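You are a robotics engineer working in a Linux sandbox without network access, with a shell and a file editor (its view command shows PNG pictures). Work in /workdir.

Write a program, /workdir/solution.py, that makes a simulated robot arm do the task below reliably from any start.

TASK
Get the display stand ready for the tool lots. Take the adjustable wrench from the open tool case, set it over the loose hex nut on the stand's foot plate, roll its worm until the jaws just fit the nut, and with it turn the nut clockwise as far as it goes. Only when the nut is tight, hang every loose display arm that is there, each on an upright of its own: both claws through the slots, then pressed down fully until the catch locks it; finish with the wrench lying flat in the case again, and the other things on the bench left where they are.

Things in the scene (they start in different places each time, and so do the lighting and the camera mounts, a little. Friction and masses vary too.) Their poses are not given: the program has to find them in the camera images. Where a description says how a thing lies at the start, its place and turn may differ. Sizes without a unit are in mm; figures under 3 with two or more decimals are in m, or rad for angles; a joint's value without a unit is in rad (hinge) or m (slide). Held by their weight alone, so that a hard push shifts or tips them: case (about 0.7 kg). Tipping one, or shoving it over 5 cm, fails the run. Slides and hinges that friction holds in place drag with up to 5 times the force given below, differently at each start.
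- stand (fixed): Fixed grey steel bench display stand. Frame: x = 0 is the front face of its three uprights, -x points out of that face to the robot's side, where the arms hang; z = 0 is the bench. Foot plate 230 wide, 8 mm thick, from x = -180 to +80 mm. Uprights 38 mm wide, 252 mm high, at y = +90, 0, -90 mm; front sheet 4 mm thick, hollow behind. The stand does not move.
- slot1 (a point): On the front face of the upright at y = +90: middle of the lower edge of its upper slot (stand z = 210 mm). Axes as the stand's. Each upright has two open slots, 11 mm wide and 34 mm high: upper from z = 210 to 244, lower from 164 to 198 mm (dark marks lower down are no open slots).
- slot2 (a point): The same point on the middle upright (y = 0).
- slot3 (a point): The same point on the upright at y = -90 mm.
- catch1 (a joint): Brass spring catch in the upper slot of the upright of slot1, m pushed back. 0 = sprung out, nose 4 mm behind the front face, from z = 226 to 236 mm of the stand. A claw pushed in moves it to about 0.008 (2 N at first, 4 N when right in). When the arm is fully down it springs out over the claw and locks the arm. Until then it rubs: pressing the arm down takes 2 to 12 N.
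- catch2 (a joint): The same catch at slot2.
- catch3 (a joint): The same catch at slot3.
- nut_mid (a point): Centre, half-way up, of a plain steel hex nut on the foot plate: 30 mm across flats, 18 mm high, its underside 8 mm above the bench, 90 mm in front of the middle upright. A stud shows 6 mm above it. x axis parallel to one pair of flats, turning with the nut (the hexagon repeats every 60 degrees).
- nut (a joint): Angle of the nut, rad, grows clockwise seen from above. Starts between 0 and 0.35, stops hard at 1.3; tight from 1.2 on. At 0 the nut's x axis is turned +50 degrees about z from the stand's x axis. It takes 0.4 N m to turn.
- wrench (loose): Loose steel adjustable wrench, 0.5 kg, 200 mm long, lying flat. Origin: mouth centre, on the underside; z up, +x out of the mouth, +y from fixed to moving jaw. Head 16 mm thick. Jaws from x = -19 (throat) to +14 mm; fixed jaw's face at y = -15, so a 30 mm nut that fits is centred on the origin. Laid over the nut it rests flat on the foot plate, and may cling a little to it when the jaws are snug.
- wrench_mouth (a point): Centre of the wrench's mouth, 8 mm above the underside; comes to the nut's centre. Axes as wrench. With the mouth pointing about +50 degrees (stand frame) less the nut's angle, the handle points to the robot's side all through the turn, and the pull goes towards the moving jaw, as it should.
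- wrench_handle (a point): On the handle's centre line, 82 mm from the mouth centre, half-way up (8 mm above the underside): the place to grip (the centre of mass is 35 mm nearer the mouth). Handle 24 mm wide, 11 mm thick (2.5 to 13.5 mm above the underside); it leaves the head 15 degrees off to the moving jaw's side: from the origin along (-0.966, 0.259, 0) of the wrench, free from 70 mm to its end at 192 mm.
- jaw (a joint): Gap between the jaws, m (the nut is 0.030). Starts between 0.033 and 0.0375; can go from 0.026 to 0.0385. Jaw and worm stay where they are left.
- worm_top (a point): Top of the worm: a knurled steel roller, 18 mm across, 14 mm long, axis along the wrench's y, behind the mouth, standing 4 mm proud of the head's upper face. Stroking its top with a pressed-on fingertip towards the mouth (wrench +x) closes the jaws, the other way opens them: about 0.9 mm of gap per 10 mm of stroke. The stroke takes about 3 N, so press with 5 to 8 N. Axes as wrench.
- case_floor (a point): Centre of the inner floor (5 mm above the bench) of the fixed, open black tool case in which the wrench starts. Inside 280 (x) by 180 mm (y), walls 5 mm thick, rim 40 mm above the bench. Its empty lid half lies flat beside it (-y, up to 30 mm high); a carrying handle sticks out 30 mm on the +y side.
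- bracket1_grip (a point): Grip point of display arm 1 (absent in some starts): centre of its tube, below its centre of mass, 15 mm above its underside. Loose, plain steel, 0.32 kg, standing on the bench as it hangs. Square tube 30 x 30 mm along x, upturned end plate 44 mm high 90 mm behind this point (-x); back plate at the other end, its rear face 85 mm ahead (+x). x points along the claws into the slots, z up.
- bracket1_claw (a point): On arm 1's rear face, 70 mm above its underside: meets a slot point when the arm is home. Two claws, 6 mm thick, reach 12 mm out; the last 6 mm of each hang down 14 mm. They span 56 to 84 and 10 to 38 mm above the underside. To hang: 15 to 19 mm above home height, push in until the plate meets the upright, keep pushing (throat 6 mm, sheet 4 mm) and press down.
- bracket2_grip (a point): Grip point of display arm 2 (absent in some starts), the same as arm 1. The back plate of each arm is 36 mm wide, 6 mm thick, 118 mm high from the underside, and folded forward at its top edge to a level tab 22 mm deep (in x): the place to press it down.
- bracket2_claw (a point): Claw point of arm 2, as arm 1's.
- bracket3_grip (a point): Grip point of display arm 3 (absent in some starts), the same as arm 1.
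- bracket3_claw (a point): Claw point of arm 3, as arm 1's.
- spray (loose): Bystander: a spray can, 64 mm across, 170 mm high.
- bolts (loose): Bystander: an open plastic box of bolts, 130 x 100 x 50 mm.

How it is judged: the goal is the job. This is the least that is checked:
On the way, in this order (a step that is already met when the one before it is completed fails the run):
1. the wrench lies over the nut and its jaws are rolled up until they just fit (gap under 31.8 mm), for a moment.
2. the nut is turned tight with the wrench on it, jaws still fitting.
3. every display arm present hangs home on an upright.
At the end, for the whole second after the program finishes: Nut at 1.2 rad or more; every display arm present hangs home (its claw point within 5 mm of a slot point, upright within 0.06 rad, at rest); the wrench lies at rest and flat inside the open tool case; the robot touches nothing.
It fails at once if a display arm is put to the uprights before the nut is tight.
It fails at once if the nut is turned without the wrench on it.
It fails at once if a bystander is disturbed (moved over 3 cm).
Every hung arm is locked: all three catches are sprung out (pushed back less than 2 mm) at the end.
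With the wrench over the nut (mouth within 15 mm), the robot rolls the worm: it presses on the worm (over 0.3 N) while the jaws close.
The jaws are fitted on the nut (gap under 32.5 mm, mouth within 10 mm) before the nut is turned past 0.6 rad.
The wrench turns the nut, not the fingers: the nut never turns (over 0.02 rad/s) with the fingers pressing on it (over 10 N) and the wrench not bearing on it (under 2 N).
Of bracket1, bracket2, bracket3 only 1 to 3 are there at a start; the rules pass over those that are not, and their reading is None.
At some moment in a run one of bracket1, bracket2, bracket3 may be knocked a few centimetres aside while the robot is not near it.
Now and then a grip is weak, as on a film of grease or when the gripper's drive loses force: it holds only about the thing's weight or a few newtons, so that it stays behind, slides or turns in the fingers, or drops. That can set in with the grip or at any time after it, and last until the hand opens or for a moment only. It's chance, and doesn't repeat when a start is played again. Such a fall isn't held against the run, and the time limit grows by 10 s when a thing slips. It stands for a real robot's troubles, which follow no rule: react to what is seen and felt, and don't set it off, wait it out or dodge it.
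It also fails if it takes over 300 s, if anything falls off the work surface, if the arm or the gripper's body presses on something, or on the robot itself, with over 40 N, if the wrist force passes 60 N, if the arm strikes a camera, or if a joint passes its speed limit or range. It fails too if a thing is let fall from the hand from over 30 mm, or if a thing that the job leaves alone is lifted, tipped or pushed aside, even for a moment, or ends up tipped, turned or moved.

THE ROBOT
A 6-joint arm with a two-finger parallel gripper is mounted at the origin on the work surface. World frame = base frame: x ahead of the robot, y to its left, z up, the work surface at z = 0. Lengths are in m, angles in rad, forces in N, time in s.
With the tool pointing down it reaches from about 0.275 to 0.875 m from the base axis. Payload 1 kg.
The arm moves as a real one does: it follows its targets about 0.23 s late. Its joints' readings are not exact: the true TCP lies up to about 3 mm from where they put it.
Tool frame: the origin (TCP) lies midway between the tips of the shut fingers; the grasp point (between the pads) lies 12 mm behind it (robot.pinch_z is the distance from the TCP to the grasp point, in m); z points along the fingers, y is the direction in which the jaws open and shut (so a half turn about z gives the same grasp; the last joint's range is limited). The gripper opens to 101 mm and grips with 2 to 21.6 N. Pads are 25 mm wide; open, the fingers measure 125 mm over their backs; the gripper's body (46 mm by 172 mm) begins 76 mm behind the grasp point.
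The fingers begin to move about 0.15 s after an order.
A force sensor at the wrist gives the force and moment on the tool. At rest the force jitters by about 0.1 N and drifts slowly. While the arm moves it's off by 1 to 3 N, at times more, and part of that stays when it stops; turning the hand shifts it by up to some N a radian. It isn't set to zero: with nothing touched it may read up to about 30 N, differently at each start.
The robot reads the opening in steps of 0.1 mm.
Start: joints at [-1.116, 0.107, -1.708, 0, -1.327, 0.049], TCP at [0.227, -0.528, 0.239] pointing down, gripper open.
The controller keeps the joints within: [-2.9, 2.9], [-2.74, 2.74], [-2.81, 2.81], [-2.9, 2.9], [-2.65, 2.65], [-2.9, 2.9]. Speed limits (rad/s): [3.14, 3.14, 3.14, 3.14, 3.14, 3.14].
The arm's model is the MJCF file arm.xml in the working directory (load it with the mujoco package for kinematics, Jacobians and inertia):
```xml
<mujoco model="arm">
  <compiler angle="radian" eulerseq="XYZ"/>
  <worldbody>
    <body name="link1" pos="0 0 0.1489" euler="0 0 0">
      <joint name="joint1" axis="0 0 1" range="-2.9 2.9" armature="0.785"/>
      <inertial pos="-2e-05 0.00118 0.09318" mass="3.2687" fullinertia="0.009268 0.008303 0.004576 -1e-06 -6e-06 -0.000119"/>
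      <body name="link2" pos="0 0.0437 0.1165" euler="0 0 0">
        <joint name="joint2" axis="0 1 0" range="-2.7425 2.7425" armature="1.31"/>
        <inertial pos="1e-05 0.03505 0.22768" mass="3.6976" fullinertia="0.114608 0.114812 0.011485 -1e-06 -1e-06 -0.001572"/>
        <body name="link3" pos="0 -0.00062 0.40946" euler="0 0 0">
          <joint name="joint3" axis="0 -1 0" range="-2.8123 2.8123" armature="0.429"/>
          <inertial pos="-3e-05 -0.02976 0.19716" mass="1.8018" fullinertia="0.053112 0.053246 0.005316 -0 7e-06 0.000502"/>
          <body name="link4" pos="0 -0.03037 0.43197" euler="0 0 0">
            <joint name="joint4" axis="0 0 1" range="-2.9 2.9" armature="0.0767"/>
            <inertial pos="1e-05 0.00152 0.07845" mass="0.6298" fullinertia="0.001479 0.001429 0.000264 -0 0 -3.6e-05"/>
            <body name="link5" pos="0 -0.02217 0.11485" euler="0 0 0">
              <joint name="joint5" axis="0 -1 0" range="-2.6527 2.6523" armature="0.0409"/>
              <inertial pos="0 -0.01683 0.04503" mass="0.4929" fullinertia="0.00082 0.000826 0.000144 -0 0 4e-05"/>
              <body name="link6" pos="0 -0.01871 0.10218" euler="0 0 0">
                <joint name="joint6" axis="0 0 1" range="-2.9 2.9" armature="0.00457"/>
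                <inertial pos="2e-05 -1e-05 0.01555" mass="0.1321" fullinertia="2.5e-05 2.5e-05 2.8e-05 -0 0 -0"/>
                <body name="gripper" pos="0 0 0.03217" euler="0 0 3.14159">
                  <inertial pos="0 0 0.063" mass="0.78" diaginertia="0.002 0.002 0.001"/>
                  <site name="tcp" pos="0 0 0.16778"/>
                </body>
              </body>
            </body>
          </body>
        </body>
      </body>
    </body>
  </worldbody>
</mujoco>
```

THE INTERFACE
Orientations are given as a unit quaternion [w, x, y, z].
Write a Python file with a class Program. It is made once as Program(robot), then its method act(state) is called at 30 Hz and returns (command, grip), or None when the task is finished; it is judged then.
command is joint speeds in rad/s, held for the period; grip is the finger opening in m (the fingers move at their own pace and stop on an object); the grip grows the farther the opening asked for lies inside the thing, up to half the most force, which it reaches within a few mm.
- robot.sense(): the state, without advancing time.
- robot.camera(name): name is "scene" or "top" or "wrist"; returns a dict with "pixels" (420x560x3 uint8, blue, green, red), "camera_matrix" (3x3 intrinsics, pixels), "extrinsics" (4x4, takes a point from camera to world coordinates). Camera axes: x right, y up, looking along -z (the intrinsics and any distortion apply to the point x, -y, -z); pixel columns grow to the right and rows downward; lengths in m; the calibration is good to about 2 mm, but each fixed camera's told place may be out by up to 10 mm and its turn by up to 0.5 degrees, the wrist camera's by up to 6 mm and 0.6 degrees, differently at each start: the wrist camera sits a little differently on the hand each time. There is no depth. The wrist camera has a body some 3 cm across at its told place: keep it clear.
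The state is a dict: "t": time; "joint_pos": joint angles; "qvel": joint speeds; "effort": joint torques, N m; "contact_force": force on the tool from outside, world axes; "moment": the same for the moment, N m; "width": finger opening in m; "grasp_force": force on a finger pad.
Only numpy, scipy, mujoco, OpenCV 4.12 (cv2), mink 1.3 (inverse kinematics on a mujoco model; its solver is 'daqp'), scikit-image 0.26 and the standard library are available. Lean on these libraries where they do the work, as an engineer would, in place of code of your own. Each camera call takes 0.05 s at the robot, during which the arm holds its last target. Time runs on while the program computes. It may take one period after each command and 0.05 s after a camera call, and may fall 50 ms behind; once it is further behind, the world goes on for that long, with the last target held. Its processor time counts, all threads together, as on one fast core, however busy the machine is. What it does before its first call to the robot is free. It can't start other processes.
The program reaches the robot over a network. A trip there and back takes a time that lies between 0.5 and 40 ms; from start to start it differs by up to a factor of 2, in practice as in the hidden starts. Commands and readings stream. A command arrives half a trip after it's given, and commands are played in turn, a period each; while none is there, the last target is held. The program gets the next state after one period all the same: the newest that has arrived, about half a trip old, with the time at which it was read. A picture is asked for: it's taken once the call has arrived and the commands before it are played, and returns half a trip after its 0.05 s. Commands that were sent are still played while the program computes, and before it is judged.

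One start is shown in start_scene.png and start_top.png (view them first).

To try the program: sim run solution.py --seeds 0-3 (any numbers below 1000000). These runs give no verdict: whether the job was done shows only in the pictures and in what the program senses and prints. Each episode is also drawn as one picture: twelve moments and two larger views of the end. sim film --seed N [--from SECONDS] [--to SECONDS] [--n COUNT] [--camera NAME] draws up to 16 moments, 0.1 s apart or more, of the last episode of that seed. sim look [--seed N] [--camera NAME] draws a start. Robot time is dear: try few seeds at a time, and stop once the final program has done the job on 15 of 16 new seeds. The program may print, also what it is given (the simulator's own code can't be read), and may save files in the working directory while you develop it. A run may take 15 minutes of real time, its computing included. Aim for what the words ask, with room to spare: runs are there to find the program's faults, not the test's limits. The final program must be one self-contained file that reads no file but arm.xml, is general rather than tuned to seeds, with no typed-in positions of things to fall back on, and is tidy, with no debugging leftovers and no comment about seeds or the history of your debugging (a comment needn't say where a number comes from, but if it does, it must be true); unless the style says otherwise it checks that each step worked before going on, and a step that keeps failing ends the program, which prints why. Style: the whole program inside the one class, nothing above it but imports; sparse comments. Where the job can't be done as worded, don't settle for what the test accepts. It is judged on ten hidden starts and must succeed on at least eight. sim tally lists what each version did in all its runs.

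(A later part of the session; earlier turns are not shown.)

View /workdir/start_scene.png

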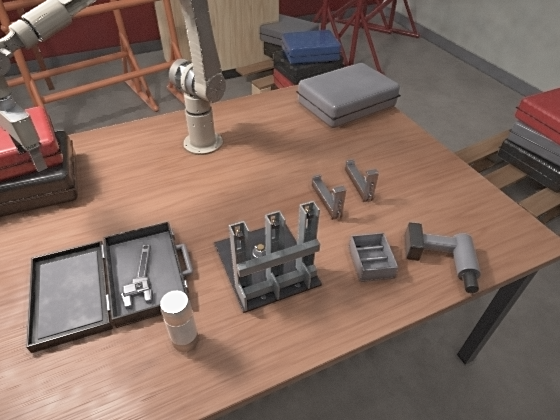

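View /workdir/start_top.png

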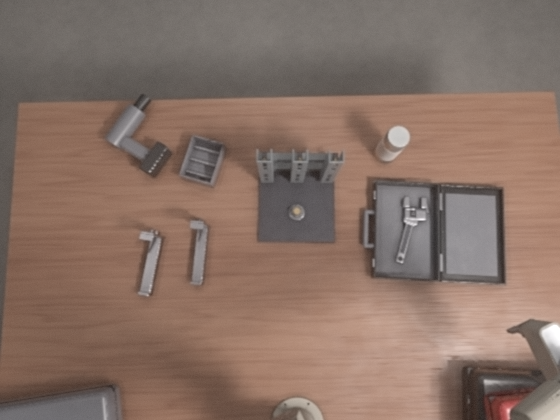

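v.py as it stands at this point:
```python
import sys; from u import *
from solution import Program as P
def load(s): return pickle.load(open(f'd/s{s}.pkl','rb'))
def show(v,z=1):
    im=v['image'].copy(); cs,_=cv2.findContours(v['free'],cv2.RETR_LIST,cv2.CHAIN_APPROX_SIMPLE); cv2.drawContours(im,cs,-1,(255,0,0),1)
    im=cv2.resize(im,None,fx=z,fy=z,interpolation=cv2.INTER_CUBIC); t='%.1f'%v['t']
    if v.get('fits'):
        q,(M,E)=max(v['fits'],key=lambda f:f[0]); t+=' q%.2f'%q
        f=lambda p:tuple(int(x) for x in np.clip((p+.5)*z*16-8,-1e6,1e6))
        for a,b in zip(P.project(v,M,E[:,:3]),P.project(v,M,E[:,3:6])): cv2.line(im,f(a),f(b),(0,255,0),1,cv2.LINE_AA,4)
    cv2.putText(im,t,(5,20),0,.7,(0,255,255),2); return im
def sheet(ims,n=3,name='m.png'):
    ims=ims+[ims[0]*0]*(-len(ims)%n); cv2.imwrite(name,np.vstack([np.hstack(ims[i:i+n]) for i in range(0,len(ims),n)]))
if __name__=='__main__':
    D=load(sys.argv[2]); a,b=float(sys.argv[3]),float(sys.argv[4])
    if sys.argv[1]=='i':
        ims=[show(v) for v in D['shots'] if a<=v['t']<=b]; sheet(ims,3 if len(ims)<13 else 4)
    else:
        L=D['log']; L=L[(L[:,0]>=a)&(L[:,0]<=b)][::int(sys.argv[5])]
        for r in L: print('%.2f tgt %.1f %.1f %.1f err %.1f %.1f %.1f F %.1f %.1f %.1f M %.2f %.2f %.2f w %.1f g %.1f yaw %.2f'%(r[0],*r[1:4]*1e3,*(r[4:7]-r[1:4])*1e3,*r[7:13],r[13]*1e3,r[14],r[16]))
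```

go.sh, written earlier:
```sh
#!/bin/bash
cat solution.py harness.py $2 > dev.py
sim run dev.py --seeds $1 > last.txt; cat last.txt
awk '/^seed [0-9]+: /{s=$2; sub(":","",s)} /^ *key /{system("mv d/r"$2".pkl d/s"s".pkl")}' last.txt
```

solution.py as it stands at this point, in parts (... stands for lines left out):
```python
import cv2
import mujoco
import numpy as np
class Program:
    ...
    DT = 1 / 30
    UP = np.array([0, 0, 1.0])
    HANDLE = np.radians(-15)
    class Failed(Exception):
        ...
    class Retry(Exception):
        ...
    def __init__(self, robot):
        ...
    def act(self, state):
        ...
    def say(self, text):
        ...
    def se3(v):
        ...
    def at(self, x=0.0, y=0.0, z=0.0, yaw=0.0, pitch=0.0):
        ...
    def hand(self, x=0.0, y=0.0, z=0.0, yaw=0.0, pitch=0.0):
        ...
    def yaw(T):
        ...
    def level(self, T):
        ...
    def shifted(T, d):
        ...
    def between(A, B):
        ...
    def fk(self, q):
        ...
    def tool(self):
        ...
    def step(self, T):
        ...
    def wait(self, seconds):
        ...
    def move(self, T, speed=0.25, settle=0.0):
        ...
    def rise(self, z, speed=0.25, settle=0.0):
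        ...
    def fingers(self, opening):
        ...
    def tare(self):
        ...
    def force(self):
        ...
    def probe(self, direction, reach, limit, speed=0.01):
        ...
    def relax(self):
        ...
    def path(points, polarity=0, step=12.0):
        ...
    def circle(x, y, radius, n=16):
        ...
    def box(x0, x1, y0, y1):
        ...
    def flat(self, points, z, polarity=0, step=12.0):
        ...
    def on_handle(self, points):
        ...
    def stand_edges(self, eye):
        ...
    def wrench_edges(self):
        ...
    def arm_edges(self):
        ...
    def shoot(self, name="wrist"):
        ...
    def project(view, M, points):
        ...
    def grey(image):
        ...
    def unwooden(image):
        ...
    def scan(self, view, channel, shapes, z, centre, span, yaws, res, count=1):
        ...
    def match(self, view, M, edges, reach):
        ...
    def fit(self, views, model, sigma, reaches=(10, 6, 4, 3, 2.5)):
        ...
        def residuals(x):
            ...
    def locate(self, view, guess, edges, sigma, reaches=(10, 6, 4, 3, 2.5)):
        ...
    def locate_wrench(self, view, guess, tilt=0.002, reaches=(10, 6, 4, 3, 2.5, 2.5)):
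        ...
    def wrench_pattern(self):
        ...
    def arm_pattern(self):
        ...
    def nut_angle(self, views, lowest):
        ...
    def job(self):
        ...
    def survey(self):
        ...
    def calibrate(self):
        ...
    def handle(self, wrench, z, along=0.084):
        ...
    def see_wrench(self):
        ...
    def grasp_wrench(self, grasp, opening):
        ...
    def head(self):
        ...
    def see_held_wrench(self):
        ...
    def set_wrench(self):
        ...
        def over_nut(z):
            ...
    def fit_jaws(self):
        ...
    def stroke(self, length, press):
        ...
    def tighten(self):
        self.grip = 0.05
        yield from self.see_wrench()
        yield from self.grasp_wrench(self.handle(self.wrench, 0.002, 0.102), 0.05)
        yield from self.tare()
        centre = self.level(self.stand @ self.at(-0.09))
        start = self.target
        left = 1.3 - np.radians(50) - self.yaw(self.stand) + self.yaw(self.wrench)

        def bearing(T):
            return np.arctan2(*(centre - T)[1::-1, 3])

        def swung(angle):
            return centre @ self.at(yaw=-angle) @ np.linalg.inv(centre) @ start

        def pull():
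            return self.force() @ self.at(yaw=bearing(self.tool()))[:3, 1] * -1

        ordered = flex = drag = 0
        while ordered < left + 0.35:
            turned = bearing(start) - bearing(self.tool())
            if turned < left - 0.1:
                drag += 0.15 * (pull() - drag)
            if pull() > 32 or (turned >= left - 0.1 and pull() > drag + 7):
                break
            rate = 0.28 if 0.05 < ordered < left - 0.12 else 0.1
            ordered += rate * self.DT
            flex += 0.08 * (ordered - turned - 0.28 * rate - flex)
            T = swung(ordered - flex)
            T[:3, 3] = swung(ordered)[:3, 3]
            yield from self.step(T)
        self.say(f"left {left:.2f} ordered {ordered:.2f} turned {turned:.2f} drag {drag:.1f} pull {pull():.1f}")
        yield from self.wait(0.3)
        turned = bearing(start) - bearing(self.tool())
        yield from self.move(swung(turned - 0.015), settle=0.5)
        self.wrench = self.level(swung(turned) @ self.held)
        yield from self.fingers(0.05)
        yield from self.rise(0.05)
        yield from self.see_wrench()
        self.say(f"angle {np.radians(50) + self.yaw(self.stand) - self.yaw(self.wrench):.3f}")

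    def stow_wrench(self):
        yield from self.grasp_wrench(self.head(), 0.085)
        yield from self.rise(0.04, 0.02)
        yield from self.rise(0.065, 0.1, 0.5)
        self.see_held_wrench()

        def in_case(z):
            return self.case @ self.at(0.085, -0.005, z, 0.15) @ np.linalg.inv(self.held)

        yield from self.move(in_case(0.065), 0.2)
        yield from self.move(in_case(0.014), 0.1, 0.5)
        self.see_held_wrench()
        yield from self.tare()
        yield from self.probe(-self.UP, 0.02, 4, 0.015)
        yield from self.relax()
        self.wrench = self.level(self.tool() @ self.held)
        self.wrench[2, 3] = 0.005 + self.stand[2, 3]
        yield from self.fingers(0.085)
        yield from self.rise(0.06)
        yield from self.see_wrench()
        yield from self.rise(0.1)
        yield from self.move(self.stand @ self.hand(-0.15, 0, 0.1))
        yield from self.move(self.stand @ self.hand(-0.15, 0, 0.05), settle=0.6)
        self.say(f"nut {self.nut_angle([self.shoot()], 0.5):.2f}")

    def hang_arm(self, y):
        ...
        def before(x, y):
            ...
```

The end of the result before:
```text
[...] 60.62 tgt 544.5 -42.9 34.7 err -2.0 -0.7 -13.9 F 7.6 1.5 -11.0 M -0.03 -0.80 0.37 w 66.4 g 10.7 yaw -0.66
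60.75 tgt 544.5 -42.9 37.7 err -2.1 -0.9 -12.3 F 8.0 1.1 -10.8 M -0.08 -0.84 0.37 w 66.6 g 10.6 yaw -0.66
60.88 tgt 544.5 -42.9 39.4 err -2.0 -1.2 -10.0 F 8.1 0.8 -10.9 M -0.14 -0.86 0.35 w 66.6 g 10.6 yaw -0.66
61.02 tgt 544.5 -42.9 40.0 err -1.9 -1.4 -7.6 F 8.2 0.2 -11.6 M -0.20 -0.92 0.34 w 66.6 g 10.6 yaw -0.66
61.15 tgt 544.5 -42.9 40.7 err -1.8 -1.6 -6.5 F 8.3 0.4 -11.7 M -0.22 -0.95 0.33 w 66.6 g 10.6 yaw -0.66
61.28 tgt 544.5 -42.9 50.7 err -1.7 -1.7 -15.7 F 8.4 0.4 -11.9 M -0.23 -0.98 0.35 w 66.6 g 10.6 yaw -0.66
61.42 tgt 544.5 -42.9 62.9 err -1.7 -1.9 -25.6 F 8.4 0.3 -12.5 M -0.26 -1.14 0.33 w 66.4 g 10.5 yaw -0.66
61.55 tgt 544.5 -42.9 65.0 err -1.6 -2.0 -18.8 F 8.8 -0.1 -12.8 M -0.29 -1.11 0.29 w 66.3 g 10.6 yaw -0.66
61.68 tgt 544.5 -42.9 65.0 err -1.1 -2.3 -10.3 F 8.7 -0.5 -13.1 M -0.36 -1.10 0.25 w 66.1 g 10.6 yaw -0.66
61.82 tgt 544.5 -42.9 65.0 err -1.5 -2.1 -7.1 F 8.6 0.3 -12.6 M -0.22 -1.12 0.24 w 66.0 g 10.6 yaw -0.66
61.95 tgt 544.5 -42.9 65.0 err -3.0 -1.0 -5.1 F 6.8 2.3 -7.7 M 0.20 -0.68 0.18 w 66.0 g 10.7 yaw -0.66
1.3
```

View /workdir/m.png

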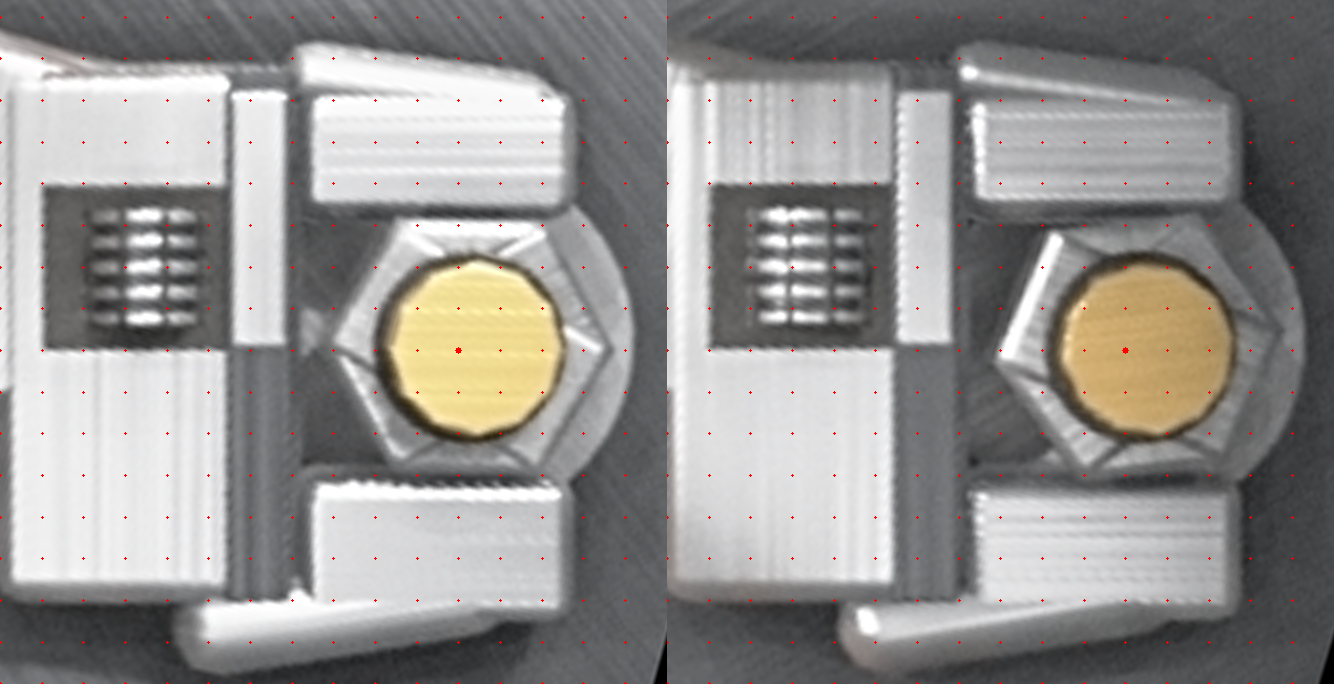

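```bash
cd /workdir; python - <<'E'
s=open('solution.py').read()
def sub(a,b,new):
    global s
    i=s.index(a); j=s.index(b,i); s=s[:i]+new+s[j:]
s=s.replace("self.handle(self.wrench, 0.002, 0.102)","self.handle(self.wrench, 0.004, 0.102)")
s=s.replace("ordered = flex = drag = 0","ordered = flex = drag = lift = 0")
s=s.replace("""            T[:3, 3] = swung(ordered)[:3, 3]
""","""            lift = np.clip(lift + self.force()[2] * 8e-4 * self.DT, -0.003, 0.01)
            T[:3, 3] = swung(ordered)[:3, 3] + lift * self.UP
""").replace("drag + 7","drag + 5")
sub("        yield from self.move(swung(turned - 0.015)","        yield from self.fingers(0.05)","""        yield from self.move(swung(turned), settle=0.5)
        twist = np.radians(50) + self.yaw(self.stand) - self.yaw(self.see_held_wrench()) - 1.3
        self.say(f"twist {twist:.3f}")
        yield from self.move(swung(turned - np.clip(twist, 0, 0.15)), settle=0.5)
        self.wrench = self.level(self.tool() @ self.held)
        self.wrench[2, 3] = (self.stand @ self.at(-0.09, 0, 0.008))[2, 3]
""")
s=s.replace("""    def stow_wrench(self):
""","""    def stow_wrench(self):
        self.grip = 0
        yield from self.move(self.level(self.wrench) @ self.hand(-0.032, 0.01, 0.035), settle=0.3)
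        yield from self.move(self.level(self.wrench) @ self.hand(-0.032, 0.01, 0.024), settle=0.4)
        yield from self.stroke(-0.015, 7)
        self.grip = 0.085
        yield from self.see_wrench()
""")
open('solution.py','w').write(s)
E
./go.sh 0;  python v.py i 0 72 115
```

View /workdir/m.png

```text
seed 0: ran (159.07 s, 3.08 s of it while the program computed)
  peaks (forces smoothed over 0.04 s; joint_speed as a share of its limit): {'wrist_N': 15.44, 'joint_speed': 0.69}
  printed:
    key 237774116
      0.0 s  stand 0.94 [ 0.586 -0.072] -0.10
      0.0 s  wrench 0.52 [ 0.589 -0.342] -0.02
      0.0 s  case 0.62 [ 0.5043 -0.3373] 0.06
      0.0 s  arm 0.93 [0.506 0.188] 0.08
      0.0 s  arm 0.93 [0.538 0.292] -0.10
      0.0 s  arm 0.90 [0.47  0.416] -0.10
      0.0 s  arm 0.60 [ 0.574 -0.164] -0.10
      0.0 s  arm 0.59 [0.598 0.024] -0.16
     10.3 s  calibrated 0.93 [  1.8249  -3.941   -1.2566   0.4141  -0.9926 -18.2632  -3.0571   1.2882  -0.7679   6.657   -7.7755 -13.8819] nut 0.02
     13.3 s  wrench 0.66 1.00 [ 0.5845 -0.3423  0.0038] gap 33.44
     16.2 s  grip 0.0660 10.8
     17.9 s  held 0.94 [0.0414 0.0016 0.0019] pitch 0.000 roll 0.001 gap 33.47
     20.2 s  held 0.97 [0.0414 0.0015 0.0018] pitch 0.001 roll -0.001 gap 33.45
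     23.7 s  held 0.97 [0.0414 0.0016 0.0017] pitch 0.000 roll 0.000 gap 33.50
     23.7 s  on nut [-0.0896 -0.0027  0.0086]
     26.8 s  gap 33.47 0.97 [-0.0896 -0.0027  0.008 ] 0.738
     31.1 s  gap 32.19 0.97 [-0.0896 -0.0028  0.008 ] 0.736
     35.4 s  gap 30.86 1.00 [-0.09   -0.0017  0.008 ] 0.755
     38.8 s  gap 30.40 0.97 [-0.0903 -0.0014  0.008 ] 0.763
     40.4 s  wrench 0.63 0.98 [ 0.5776 -0.0715  0.0067] gap 30.26
     43.2 s  grip 0.0240 10.8
     52.7 s  left 1.31 ordered 1.66 turned 1.45 drag 4.7 pull 8.4
     53.9 s  held 0.88 [ 0.1018 -0.0014  0.0032] pitch -0.002 roll -0.002 gap 30.35
     53.9 s  twist 0.145
     57.1 s  wrench 0.44 0.95 [ 0.5763 -0.0701  0.0067] gap 30.50
     57.1 s  angle 1.320
     63.5 s  wrench 0.44 0.95 [ 0.5763 -0.0701  0.0067] gap 31.43
     66.5 s  grip 0.0660 10.8
     69.0 s  held 0.94 [0.0414 0.0017 0.002 ] pitch 0.001 roll -0.000 gap 31.73
     71.5 s  held 0.91 [0.0412 0.0013 0.0021] pitch -0.000 roll 0.000 gap 31.19
     75.9 s  wrench 0.71 0.98 [ 0.5907 -0.3374  0.0038] gap 31.34
     79.0 s  nut 1.31
     82.3 s  arm 0.95 0.55 [ 0.4582  0.4126 -0.0011]
     83.8 s  arm 0.67 [ 0.4593  0.4131 -0.0054]
     86.2 s  floor True 0.0042
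     87.2 s  grip 0.0300 11.0
     95.4 s  in [-0.0877 -0.09    0.1524] [-9.1953  0.6113 -1.1954]
     98.1 s  down [-0.0829 -0.0902  0.1379] [-6.7598  0.9933  0.7853]
    104.8 s  pressed [-0.0131 -0.09    0.2403] [-0.3249  0.0297  0.0842]
    108.8 s  arm 0.69 0.55 [ 0.4643  0.1971 -0.0019]
    110.4 s  arm 0.57 [ 0.4644  0.1969 -0.0051]
    112.8 s  floor True 0.0041
    113.7 s  grip 0.0300 10.8
    121.3 s  in [-0.0693  0.0003  0.155 ] [-3.1462  0.8439 -2.3161]
    124.0 s  down [-0.0654 -0.0003  0.1444] [-12.2218   2.607    7.5577]
    130.7 s  pressed [-0.0131 -0.      0.2403] [ 0.2714 -0.1775 -0.4652]
    134.8 s  arm 0.94 0.52 [ 0.5268  0.2918 -0.0014]
    136.3 s  arm 0.57 [ 0.5278  0.2921 -0.0054]
    138.8 s  floor True 0.0041
    139.7 s  grip 0.0300 10.8
    146.5 s  in [-0.0884  0.0898  0.1524] [-9.5491  1.308  -1.3548]
    149.2 s  down [-0.0838  0.0899  0.1378] [-7.1218  0.9388  0.7201]
    156.0 s  pressed [-0.0131  0.09    0.2403] [ 0.3644 -0.1584  0.4676]
    157.6 s  done
seed 0 drawn, picture: /workdir/pics/film_7_0.png
1 run
```

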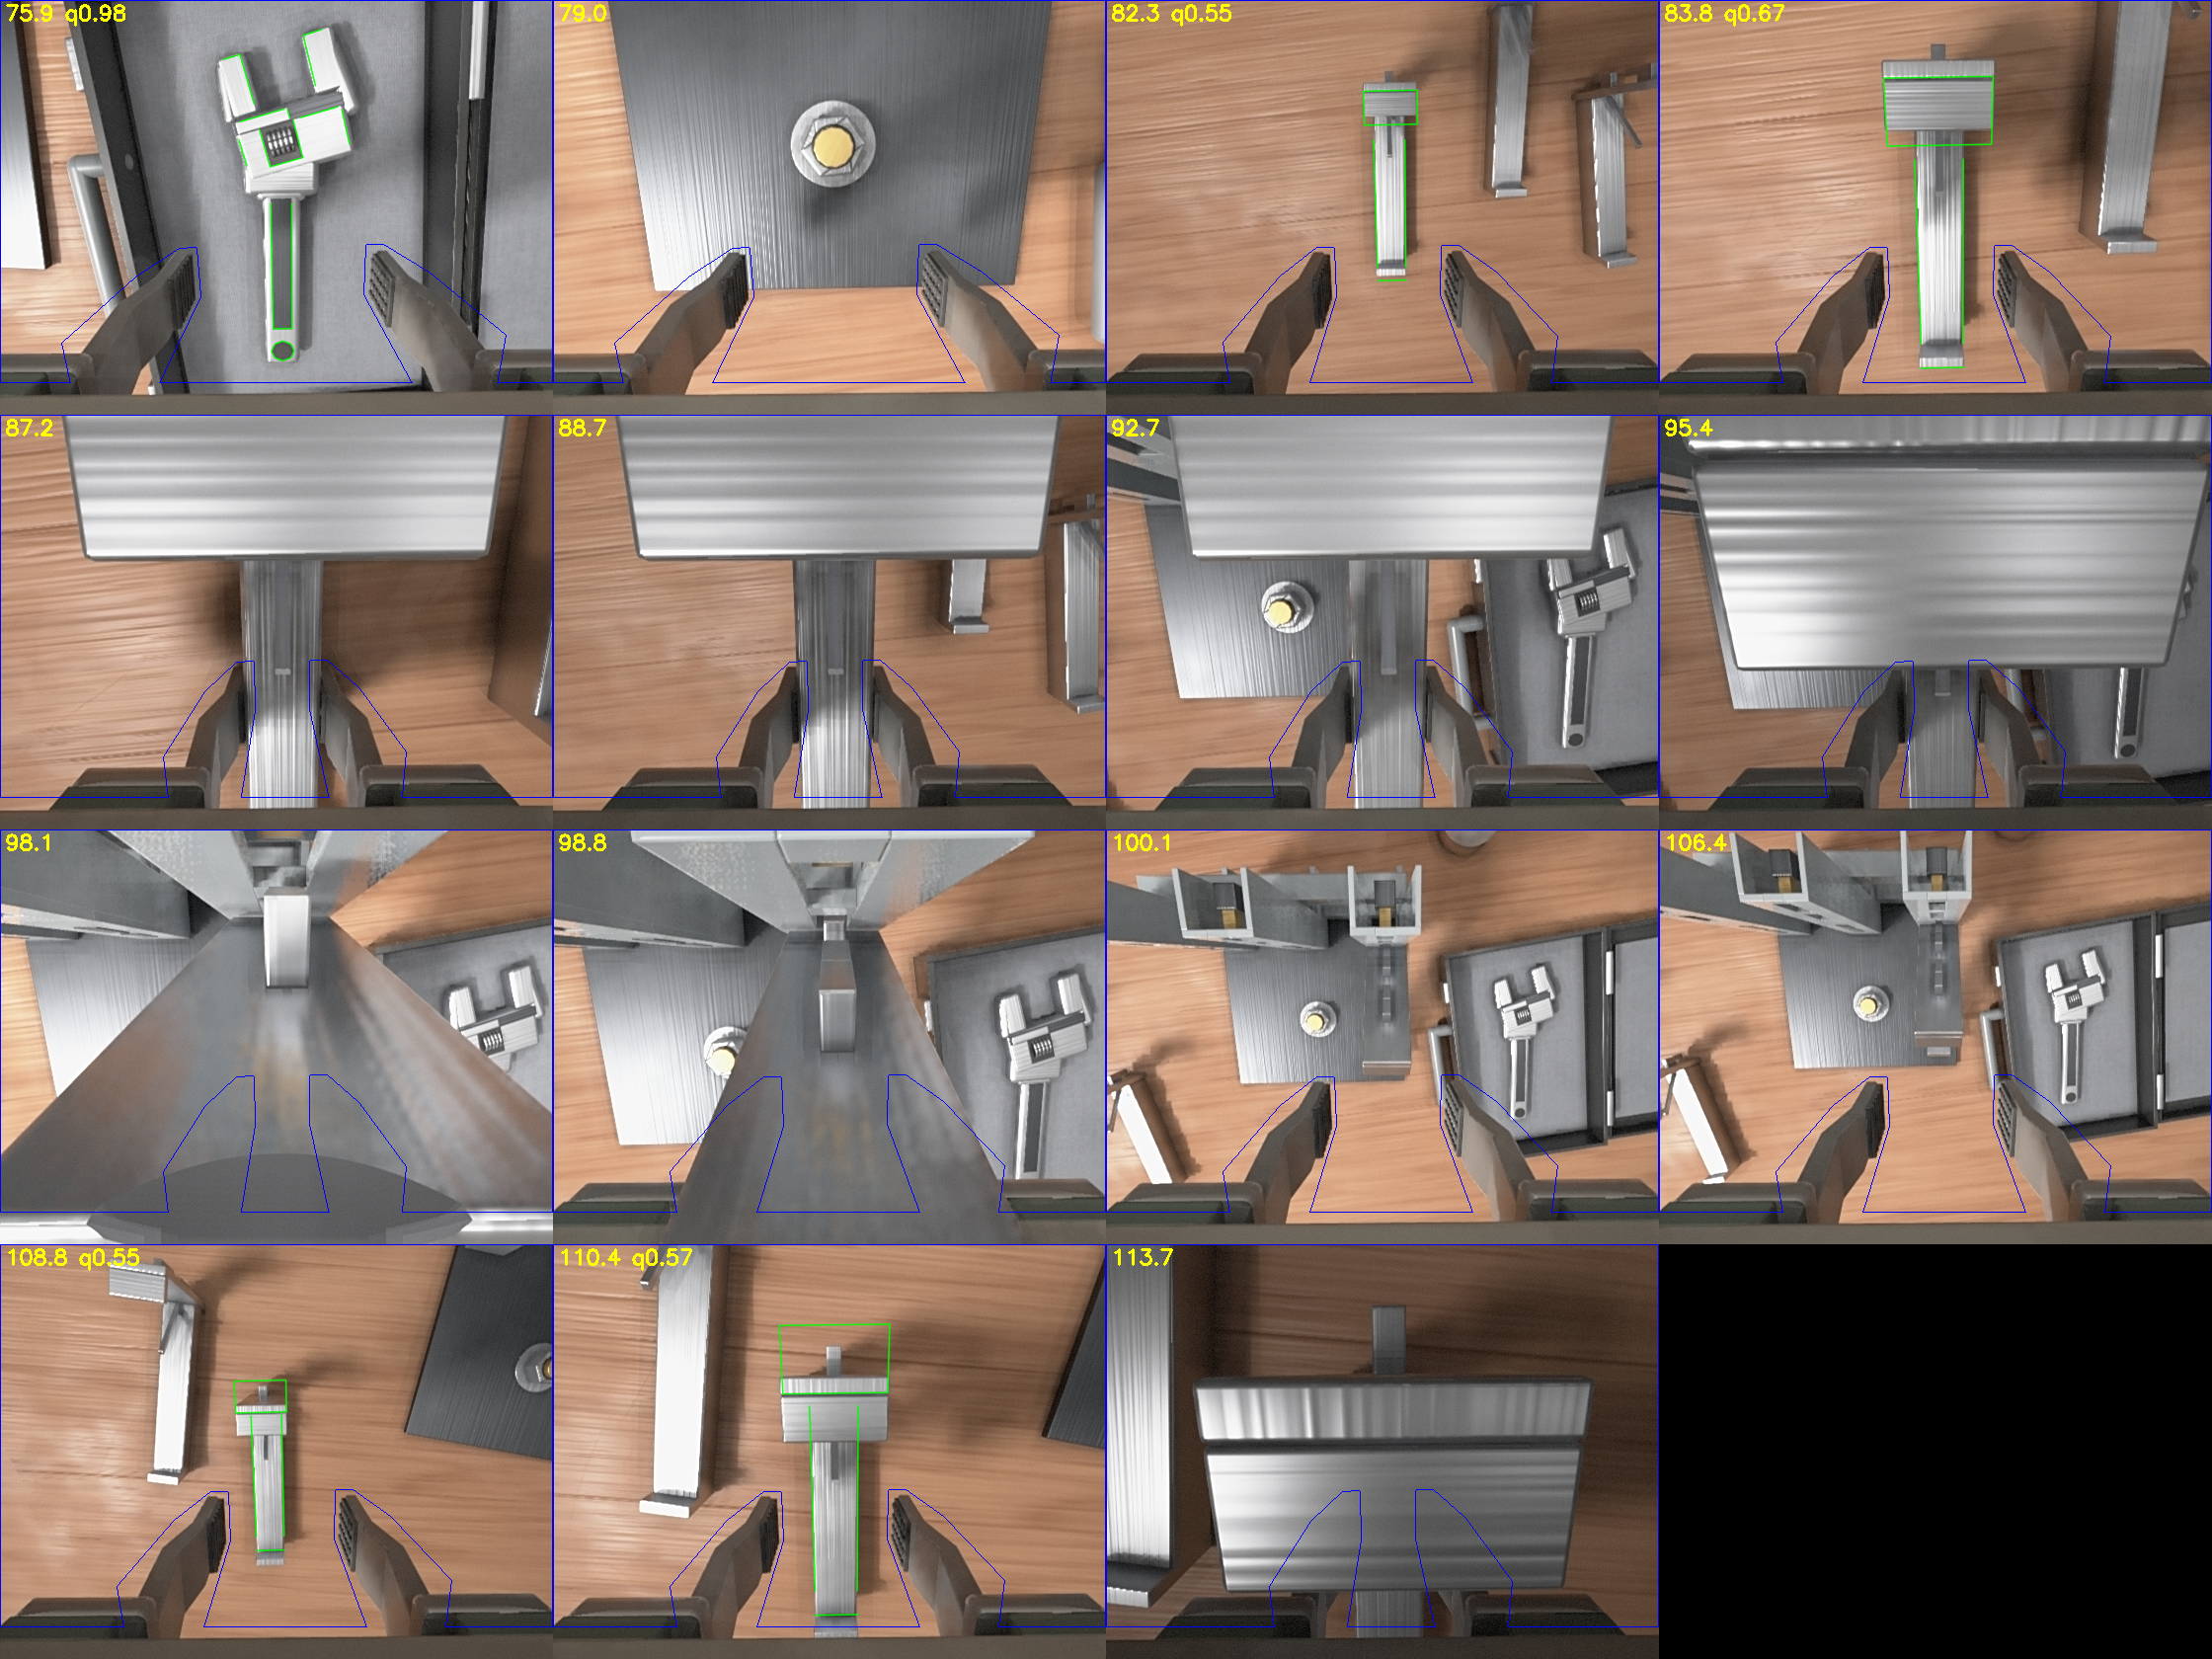

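```bash
cd /workdir; python v.py l 0 92.5 99 3; echo; python v.py l 0 118.5 125 4; sim film --seed 0 --from 92 --to 100 --n 8
```

View /workdir/pics/film_7_0.png

```text
92.51 tgt 554.6 -158.4 155.2 err -0.2 0.2 -0.0 F -0.0 0.3 -3.1 M 0.23 -0.02 0.01 w 30.0 g 10.8 yaw -0.12
92.61 tgt 554.6 -158.4 155.2 err -0.1 0.1 -0.0 F 0.1 0.1 -2.7 M 0.25 -0.03 0.02 w 30.0 g 10.8 yaw -0.12
92.71 tgt 554.6 -158.4 155.2 err -0.1 0.1 -0.0 F -0.0 0.3 -3.0 M 0.24 -0.02 0.02 w 30.0 g 10.8 yaw -0.12
92.89 tgt 554.6 -158.4 155.2 err -0.0 0.1 -0.0 F -0.0 0.3 -3.0 M 0.24 -0.03 0.02 w 30.0 g 10.8 yaw -0.12
92.99 tgt 555.0 -158.5 155.2 err -0.4 0.1 -0.0 F 0.1 0.1 0.2 M 0.24 -0.03 0.02 w 30.0 g 10.8 yaw -0.12
93.09 tgt 556.2 -158.6 155.2 err -1.6 0.2 -0.0 F 0.1 -0.0 -0.2 M 0.24 -0.03 0.02 w 30.0 g 10.8 yaw -0.12
93.19 tgt 557.4 -158.8 155.2 err -2.6 0.3 -0.0 F 0.2 0.1 -0.2 M 0.25 -0.03 0.02 w 30.0 g 10.8 yaw -0.12
93.29 tgt 558.6 -158.9 155.2 err -3.0 0.3 -0.0 F -0.2 0.1 -0.1 M 0.24 -0.02 0.01 w 30.0 g 10.8 yaw -0.12
93.39 tgt 559.8 -159.1 155.2 err -3.2 0.2 -0.0 F -0.2 0.0 -0.0 M 0.23 -0.02 0.02 w 30.0 g 10.8 yaw -0.12
93.49 tgt 561.0 -159.2 155.2 err -3.4 0.1 -0.1 F 0.2 0.4 -0.3 M 0.25 -0.01 0.02 w 30.0 g 10.8 yaw -0.12
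93.59 tgt 562.2 -159.3 155.2 err -3.4 -0.1 -0.1 F -0.2 -0.1 -0.2 M 0.24 -0.01 0.02 w 30.0 g 10.8 yaw -0.12
93.69 tgt 563.4 -159.5 155.2 err -3.4 0.0 -0.1 F -0.2 0.1 -0.2 M 0.23 -0.02 0.03 w 30.0 g 10.8 yaw -0.12
93.79 tgt 564.6 -159.6 155.2 err -4.3 0.2 -0.3 F -0.8 0.1 0.5 M 0.26 0.08 0.05 w 30.0 g 10.8 yaw -0.12
93.89 tgt 565.7 -159.8 155.2 err -5.0 0.6 -0.7 F -1.7 0.3 0.4 M 0.29 0.18 0.03 w 30.0 g 10.8 yaw -0.12
93.99 tgt 566.9 -159.9 155.2 err -5.0 0.7 -0.9 F -2.4 0.6 -0.0 M 0.28 0.25 0.03 w 30.0 g 10.8 yaw -0.12
94.09 tgt 568.1 -160.0 155.2 err -4.9 0.6 -0.9 F -2.8 0.5 0.2 M 0.29 0.29 0.04 w 30.0 g 10.8 yaw -0.12
94.19 tgt 569.3 -160.2 155.2 err -4.9 0.7 -1.0 F -3.0 0.4 -0.2 M 0.29 0.37 0.03 w 30.0 g 10.8 yaw -0.12
94.29 tgt 570.5 -160.3 155.2 err -5.0 0.7 -1.2 F -3.0 0.5 -0.6 M 0.29 0.42 0.02 w 30.0 g 10.8 yaw -0.12
94.39 tgt 571.7 -160.5 155.2 err -5.0 0.7 -1.2 F -3.6 0.3 -0.6 M 0.31 0.49 0.04 w 30.0 g 10.8 yaw -0.12
94.49 tgt 572.9 -160.6 155.2 err -5.0 0.7 -1.2 F -3.7 0.8 -0.9 M 0.32 0.60 0.03 w 30.0 g 10.8 yaw -0.12
94.59 tgt 574.1 -160.8 155.2 err -6.2 0.8 -1.5 F -5.6 0.8 -0.8 M 0.34 0.87 0.04 w 30.0 g 10.8 yaw -0.12
94.69 tgt 575.3 -160.9 155.2 err -7.3 0.9 -1.9 F -6.5 0.7 -0.9 M 0.37 1.07 0.06 w 30.0 g 10.8 yaw -0.12
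94.79 tgt 576.5 -161.0 155.2 err -8.4 1.0 -2.3 F -7.6 0.9 -0.6 M 0.38 1.23 0.06 w 30.0 g 10.8 yaw -0.12
94.89 tgt 577.7 -161.2 155.2 err -9.4 1.1 -2.8 F -8.2 1.1 -0.2 M 0.39 1.35 0.06 w 30.0 g 10.8 yaw -0.12
94.99 tgt 578.9 -161.3 155.2 err -10.4 1.2 -3.2 F -8.8 0.8 -0.3 M 0.39 1.49 0.06 w 30.0 g 10.8 yaw -0.12
95.09 tgt 576.1 -161.0 155.2 err -7.5 0.8 -3.7 F -9.5 1.1 -0.7 M 0.41 1.61 0.07 w 30.0 g 10.8 yaw -0.12
95.19 tgt 576.1 -161.0 155.2 err -7.2 0.8 -4.2 F -9.3 1.1 -1.0 M 0.40 1.57 0.07 w 30.0 g 10.8 yaw -0.12
95.29 tgt 576.1 -161.0 155.2 err -7.2 0.8 -4.1 F -9.3 0.9 -1.0 M 0.40 1.57 0.08 w 30.0 g 10.8 yaw -0.12
95.47 tgt 576.1 -161.0 154.6 err -7.2 0.8 -3.6 F -9.1 0.9 -1.3 M 0.39 1.58 0.06 w 30.0 g 10.8 yaw -0.12
95.57 tgt 576.1 -161.0 153.8 err -7.2 0.8 -2.8 F -9.1 0.9 -1.2 M 0.39 1.58 0.06 w 30.0 g 10.8 yaw -0.12
95.67 tgt 576.1 -161.0 153.0 err -7.2 0.8 -2.0 F -9.3 0.7 -1.1 M 0.39 1.58 0.06 w 30.0 g 10.8 yaw -0.12
95.77 tgt 576.0 -161.0 152.2 err -7.2 0.8 -1.3 F -9.6 0.9 -0.6 M 0.41 1.60 0.06 w 30.0 g 10.8 yaw -0.12
95.87 tgt 576.0 -161.0 151.4 err -7.1 0.8 -0.6 F -9.5 0.9 0.0 M 0.42 1.63 0.06 w 30.0 g 10.8 yaw -0.12
95.97 tgt 575.9 -161.0 150.6 err -6.9 0.8 -0.4 F -9.6 1.0 -0.2 M 0.42 1.59 0.06 w 30.0 g 10.8 yaw -0.12
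96.07 tgt 575.9 -161.0 149.8 err -6.6 0.7 -0.1 F -9.5 1.1 -0.2 M 0.42 1.56 0.07 w 30.0 g 10.8 yaw -0.12
96.17 tgt 575.9 -161.0 149.0 err -6.4 0.7 0.0 F -9.3 0.9 -0.4 M 0.42 1.53 0.07 w 30.0 g 10.8 yaw -0.12
96.27 tgt 575.9 -161.0 148.2 err -6.2 0.7 0.2 F -9.0 0.6 -0.5 M 0.41 1.49 0.07 w 30.0 g 10.8 yaw -0.12
96.37 tgt 575.9 -161.0 147.4 err -6.0 0.6 0.3 F -8.5 0.8 -0.3 M 0.42 1.48 0.06 w 30.0 g 10.8 yaw -0.12
96.47 tgt 575.9 -161.0 146.6 err -5.8 0.6 0.4 F -8.7 0.9 -0.4 M 0.43 1.44 0.06 w 30.0 g 10.8 yaw -0.12
96.57 tgt 575.9 -161.0 145.8 err -5.6 0.6 0.6 F -8.8 1.2 0.2 M 0.43 1.42 0.07 w 30.0 g 10.8 yaw -0.12
96.67 tgt 575.9 -161.0 145.0 err -5.4 0.5 0.7 F -8.6 0.9 0.1 M 0.42 1.40 0.07 w 30.0 g 10.8 yaw -0.12
96.77 tgt 576.0 -161.0 144.2 err -5.3 0.5 1.1 F -8.5 1.1 0.7 M 0.44 1.44 0.08 w 30.0 g 10.8 yaw -0.12
96.87 tgt 576.0 -161.0 143.4 err -5.2 0.4 1.7 F -9.0 1.2 1.2 M 0.45 1.49 0.09 w 30.0 g 10.8 yaw -0.12
96.97 tgt 576.0 -161.0 142.6 err -5.0 0.4 1.8 F -8.6 1.0 1.0 M 0.45 1.46 0.08 w 30.0 g 10.8 yaw -0.12
97.07 tgt 576.0 -161.0 141.8 err -4.7 0.4 1.8 F -8.5 1.1 1.2 M 0.44 1.41 0.09 w 30.0 g 10.8 yaw -0.12
97.17 tgt 576.1 -161.0 141.0 err -4.6 0.4 1.9 F -7.8 1.0 1.2 M 0.44 1.37 0.08 w 30.0 g 10.8 yaw -0.12
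97.27 tgt 576.2 -161.0 140.2 err -4.4 0.4 2.0 F -7.7 0.9 1.3 M 0.43 1.34 0.08 w 30.0 g 10.8 yaw -0.12
97.37 tgt 576.3 -161.0 139.4 err -4.3 0.4 2.0 F -7.9 1.0 0.9 M 0.43 1.33 0.08 w 30.0 g 10.8 yaw -0.12
97.47 tgt 576.4 -161.0 138.6 err -4.1 0.3 2.1 F -7.7 1.3 1.0 M 0.44 1.28 0.09 w 30.0 g 10.8 yaw -0.12
97.57 tgt 576.5 -161.0 137.8 err -3.9 0.3 2.1 F -7.4 1.2 1.2 M 0.43 1.25 0.07 w 30.0 g 10.8 yaw -0.12
97.67 tgt 576.6 -161.1 137.0 err -3.8 0.3 2.1 F -7.5 1.1 1.0 M 0.42 1.24 0.08 w 30.0 g 10.8 yaw -0.12
97.77 tgt 576.7 -161.1 136.5 err -3.6 0.3 1.9 F -7.4 0.6 0.7 M 0.42 1.21 0.07 w 30.0 g 10.8 yaw -0.12
97.87 tgt 576.7 -161.1 136.5 err -3.4 0.2 1.1 F -6.8 1.0 0.6 M 0.42 1.19 0.08 w 30.0 g 10.8 yaw -0.12
97.97 tgt 576.7 -161.1 136.5 err -3.2 0.2 0.4 F -6.5 1.0 0.6 M 0.41 1.15 0.07 w 30.0 g 10.8 yaw -0.12
98.07 tgt 576.7 -161.1 136.5 err -3.1 0.2 0.1 F -6.8 1.0 0.8 M 0.40 1.15 0.07 w 30.0 g 10.8 yaw -0.12
98.25 tgt 576.7 -161.1 136.5 err -3.0 0.2 0.0 F -6.9 1.0 0.6 M 0.41 1.17 0.06 w 30.0 g 10.8 yaw -0.12
98.35 tgt 576.7 -161.1 136.5 err 0.9 -0.4 0.2 F -1.4 1.2 1.4 M 0.32 0.09 -0.00 w 31.0 g 0.0 yaw -0.12
98.45 tgt 576.7 -161.1 136.5 err 4.0 -1.4 5.1 F -3.6 -1.0 2.9 M 0.19 0.25 0.05 w 42.0 g 0.0 yaw -0.12
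98.55 tgt 576.7 -161.1 136.5 err 3.6 -1.2 4.3 F -2.7 0.7 4.0 M 0.26 0.23 0.05 w 52.9 g 0.0 yaw -0.12
98.65 tgt 576.7 -161.1 136.5 err 2.9 -0.9 3.8 F -3.2 0.5 4.6 M 0.29 0.21 0.04 w 54.8 g 0.0 yaw -0.12
98.75 tgt 576.7 -161.1 136.5 err 2.1 -0.6 2.7 F -3.4 0.3 4.2 M 0.28 0.20 0.05 w 55.0 g 0.0 yaw -0.12
98.85 tgt 576.7 -161.1 136.7 err 1.4 -0.5 2.0 F -3.1 0.2 4.4 M 0.27 0.21 0.04 w 55.0 g 0.0 yaw -0.12

118.53 tgt 570.6 -69.7 156.0 err -3.2 0.4 -0.1 F 0.3 0.0 0.1 M 0.23 -0.09 0.02 w 30.0 g 10.8 yaw -0.12
118.66 tgt 572.2 -69.9 156.0 err -3.3 0.4 -0.1 F -0.1 0.2 -0.1 M 0.23 -0.09 0.02 w 30.0 g 10.8 yaw -0.12
118.79 tgt 573.8 -70.1 156.0 err -3.3 0.4 -0.1 F -0.3 0.1 -0.2 M 0.24 -0.08 0.02 w 30.0 g 10.8 yaw -0.12
118.92 tgt 575.3 -70.3 156.0 err -3.4 0.4 -0.1 F -0.2 -0.3 -0.3 M 0.24 -0.09 0.02 w 30.0 g 10.8 yaw -0.12
119.06 tgt 576.9 -70.5 156.0 err -3.4 0.4 -0.1 F -0.1 -0.1 -0.2 M 0.24 -0.08 0.02 w 30.0 g 10.8 yaw -0.12
119.19 tgt 578.5 -70.6 156.0 err -3.4 0.4 -0.1 F -0.6 -0.1 0.2 M 0.23 -0.07 0.02 w 30.0 g 10.8 yaw -0.12
119.33 tgt 580.1 -70.8 156.0 err -3.4 0.4 -0.1 F -0.1 -0.3 -0.1 M 0.23 -0.08 0.02 w 30.0 g 10.8 yaw -0.12
119.46 tgt 581.7 -71.0 156.0 err -3.4 0.4 -0.1 F 0.4 -0.0 -0.2 M 0.23 -0.07 0.02 w 30.0 g 10.8 yaw -0.12
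119.59 tgt 583.3 -71.2 156.0 err -3.4 0.4 -0.1 F -0.0 -0.3 -0.3 M 0.23 -0.08 0.01 w 30.0 g 10.8 yaw -0.12
119.72 tgt 584.9 -71.4 156.0 err -3.4 0.4 -0.1 F 0.2 -0.3 -0.1 M 0.23 -0.09 0.02 w 30.0 g 10.8 yaw -0.12
119.86 tgt 586.5 -71.6 156.0 err -3.4 0.4 -0.1 F 0.2 0.1 -0.2 M 0.24 -0.09 0.02 w 30.0 g 10.8 yaw -0.12
119.99 tgt 588.1 -71.8 156.0 err -3.4 0.4 -0.1 F 0.1 0.3 0.2 M 0.23 -0.08 0.02 w 30.0 g 10.8 yaw -0.12
120.12 tgt 589.6 -72.0 156.0 err -3.4 0.4 -0.1 F 0.1 -0.3 -0.0 M 0.23 -0.08 0.02 w 30.0 g 10.8 yaw -0.12
120.26 tgt 591.2 -72.2 156.0 err -3.4 0.4 -0.1 F -0.0 -0.0 -0.2 M 0.23 -0.09 0.02 w 30.0 g 10.8 yaw -0.12
120.39 tgt 592.8 -72.3 156.0 err -3.4 0.4 -0.1 F -0.1 0.3 -0.1 M 0.24 -0.08 0.02 w 30.0 g 10.8 yaw -0.12
120.53 tgt 594.4 -72.5 156.0 err -3.4 0.4 -0.1 F -0.1 -0.3 0.1 M 0.22 -0.08 0.02 w 30.0 g 10.8 yaw -0.12
120.66 tgt 596.0 -72.7 156.0 err -4.4 0.8 -0.4 F -1.3 0.3 0.2 M 0.29 0.06 0.02 w 30.0 g 10.8 yaw -0.12
120.79 tgt 597.6 -72.9 156.0 err -5.2 0.9 -1.3 F -2.0 0.3 -0.7 M 0.30 0.17 0.03 w 30.0 g 10.8 yaw -0.12
120.92 tgt 599.2 -73.1 156.0 err -5.3 0.9 -1.5 F -2.4 0.8 -0.9 M 0.33 0.27 0.04 w 30.0 g 10.8 yaw -0.12
121.06 tgt 599.6 -73.1 156.0 err -4.0 0.7 -1.5 F -3.0 0.6 -1.3 M 0.35 0.34 0.06 w 30.0 g 10.8 yaw -0.12
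121.19 tgt 599.6 -73.1 156.0 err -2.6 0.6 -1.5 F -3.2 1.0 -1.7 M 0.37 0.41 0.07 w 30.0 g 10.8 yaw -0.12
121.41 tgt 599.8 -73.2 155.5 err -1.8 0.4 -0.7 F -3.3 1.0 -2.1 M 0.40 0.50 0.07 w 30.0 g 10.8 yaw -0.12
121.54 tgt 600.4 -73.2 154.4 err -1.7 0.2 0.8 F -3.5 1.2 -1.9 M 0.39 0.54 0.06 w 30.0 g 10.8 yaw -0.12
121.67 tgt 600.9 -73.3 153.3 err -2.1 0.2 1.9 F -4.7 1.1 -1.4 M 0.41 0.69 0.07 w 30.0 g 10.8 yaw -0.12
121.81 tgt 601.3 -73.3 152.3 err -2.4 0.2 1.7 F -5.3 1.2 -1.7 M 0.43 0.82 0.08 w 30.0 g 10.8 yaw -0.12
121.94 tgt 601.6 -73.4 151.2 err -2.7 0.2 1.7 F -6.1 1.1 -1.4 M 0.45 0.89 0.09 w 30.0 g 10.8 yaw -0.12
122.08 tgt 601.9 -73.4 150.1 err -2.8 0.2 1.7 F -5.9 0.9 -1.2 M 0.45 0.93 0.08 w 30.0 g 10.8 yaw -0.12
122.21 tgt 602.3 -73.5 149.1 err -3.0 0.2 1.8 F -5.9 1.2 -0.9 M 0.45 0.97 0.09 w 30.0 g 10.8 yaw -0.12
122.34 tgt 602.5 -73.5 148.0 err -3.1 0.2 1.8 F -6.0 0.7 -0.4 M 0.46 1.00 0.09 w 30.0 g 10.8 yaw -0.12
122.47 tgt 602.8 -73.5 146.9 err -3.2 0.2 2.3 F -6.6 1.1 0.3 M 0.48 1.10 0.09 w 30.0 g 10.8 yaw -0.12
122.61 tgt 603.0 -73.6 145.9 err -3.2 0.2 3.0 F -7.7 1.2 1.2 M 0.49 1.22 0.12 w 30.0 g 10.8 yaw -0.12
122.74 tgt 603.2 -73.6 144.8 err -3.1 0.2 3.0 F -7.1 1.2 0.6 M 0.48 1.20 0.10 w 30.0 g 10.8 yaw -0.12
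122.88 tgt 603.3 -73.6 143.7 err -3.0 0.2 3.1 F -7.4 1.4 0.8 M 0.48 1.23 0.10 w 30.0 g 10.8 yaw -0.12
123.01 tgt 603.5 -73.6 142.7 err -2.8 0.1 3.1 F -7.3 1.5 1.1 M 0.49 1.21 0.10 w 30.0 g 10.8 yaw -0.12
123.14 tgt 603.6 -73.6 141.6 err -2.6 0.1 3.3 F -7.4 1.2 1.0 M 0.47 1.23 0.10 w 30.0 g 10.8 yaw -0.12
123.28 tgt 603.8 -73.6 140.5 err -2.4 0.1 3.5 F -7.7 1.6 1.2 M 0.50 1.23 0.10 w 30.0 g 10.8 yaw -0.12
123.41 tgt 603.8 -73.7 139.5 err -2.5 0.1 4.6 F -8.9 1.8 2.6 M 0.53 1.35 0.10 w 30.0 g 10.8 yaw -0.12
123.54 tgt 603.7 -73.6 138.4 err -2.4 0.1 5.6 F -10.0 1.8 4.1 M 0.54 1.47 0.11 w 30.0 g 10.8 yaw -0.12
123.67 tgt 603.5 -73.6 137.3 err -2.2 0.0 6.7 F -10.9 2.3 5.4 M 0.57 1.56 0.11 w 30.0 g 10.8 yaw -0.12
123.81 tgt 603.5 -73.6 137.3 err -2.2 -0.0 6.6 F -12.0 2.3 6.8 M 0.59 1.63 0.12 w 30.0 g 10.8 yaw -0.12
123.94 tgt 603.5 -73.6 137.3 err -2.1 -0.0 6.6 F -12.1 2.4 7.5 M 0.60 1.67 0.12 w 30.0 g 10.8 yaw -0.12
124.15 tgt 603.5 -73.6 137.3 err -2.2 -0.2 5.2 F -11.4 1.9 5.8 M 0.53 1.56 0.10 w 30.0 g 10.8 yaw -0.12
124.28 tgt 603.5 -73.6 137.3 err 2.3 -0.7 4.8 F -6.8 2.5 4.9 M 0.34 0.17 0.01 w 31.0 g 0.0 yaw -0.12
124.42 tgt 603.5 -73.6 137.3 err 5.7 -1.6 7.0 F -3.5 0.4 3.8 M 0.26 0.22 0.05 w 46.6 g 0.0 yaw -0.12
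124.55 tgt 603.5 -73.6 137.3 err 4.7 -1.2 5.1 F -2.4 -0.1 3.8 M 0.26 0.13 0.05 w 54.5 g 0.0 yaw -0.12
124.68 tgt 603.5 -73.6 137.3 err 2.1 -0.7 2.2 F -2.3 0.6 4.0 M 0.28 0.11 0.05 w 55.0 g 0.0 yaw -0.12
124.90 tgt 603.5 -73.6 138.5 err 0.7 -0.5 -0.5 F -2.2 0.2 3.4 M 0.27 0.11 0.04 w 55.0 g 0.0 yaw -0.12
picture: /workdir/pics/part_0_0.png
```

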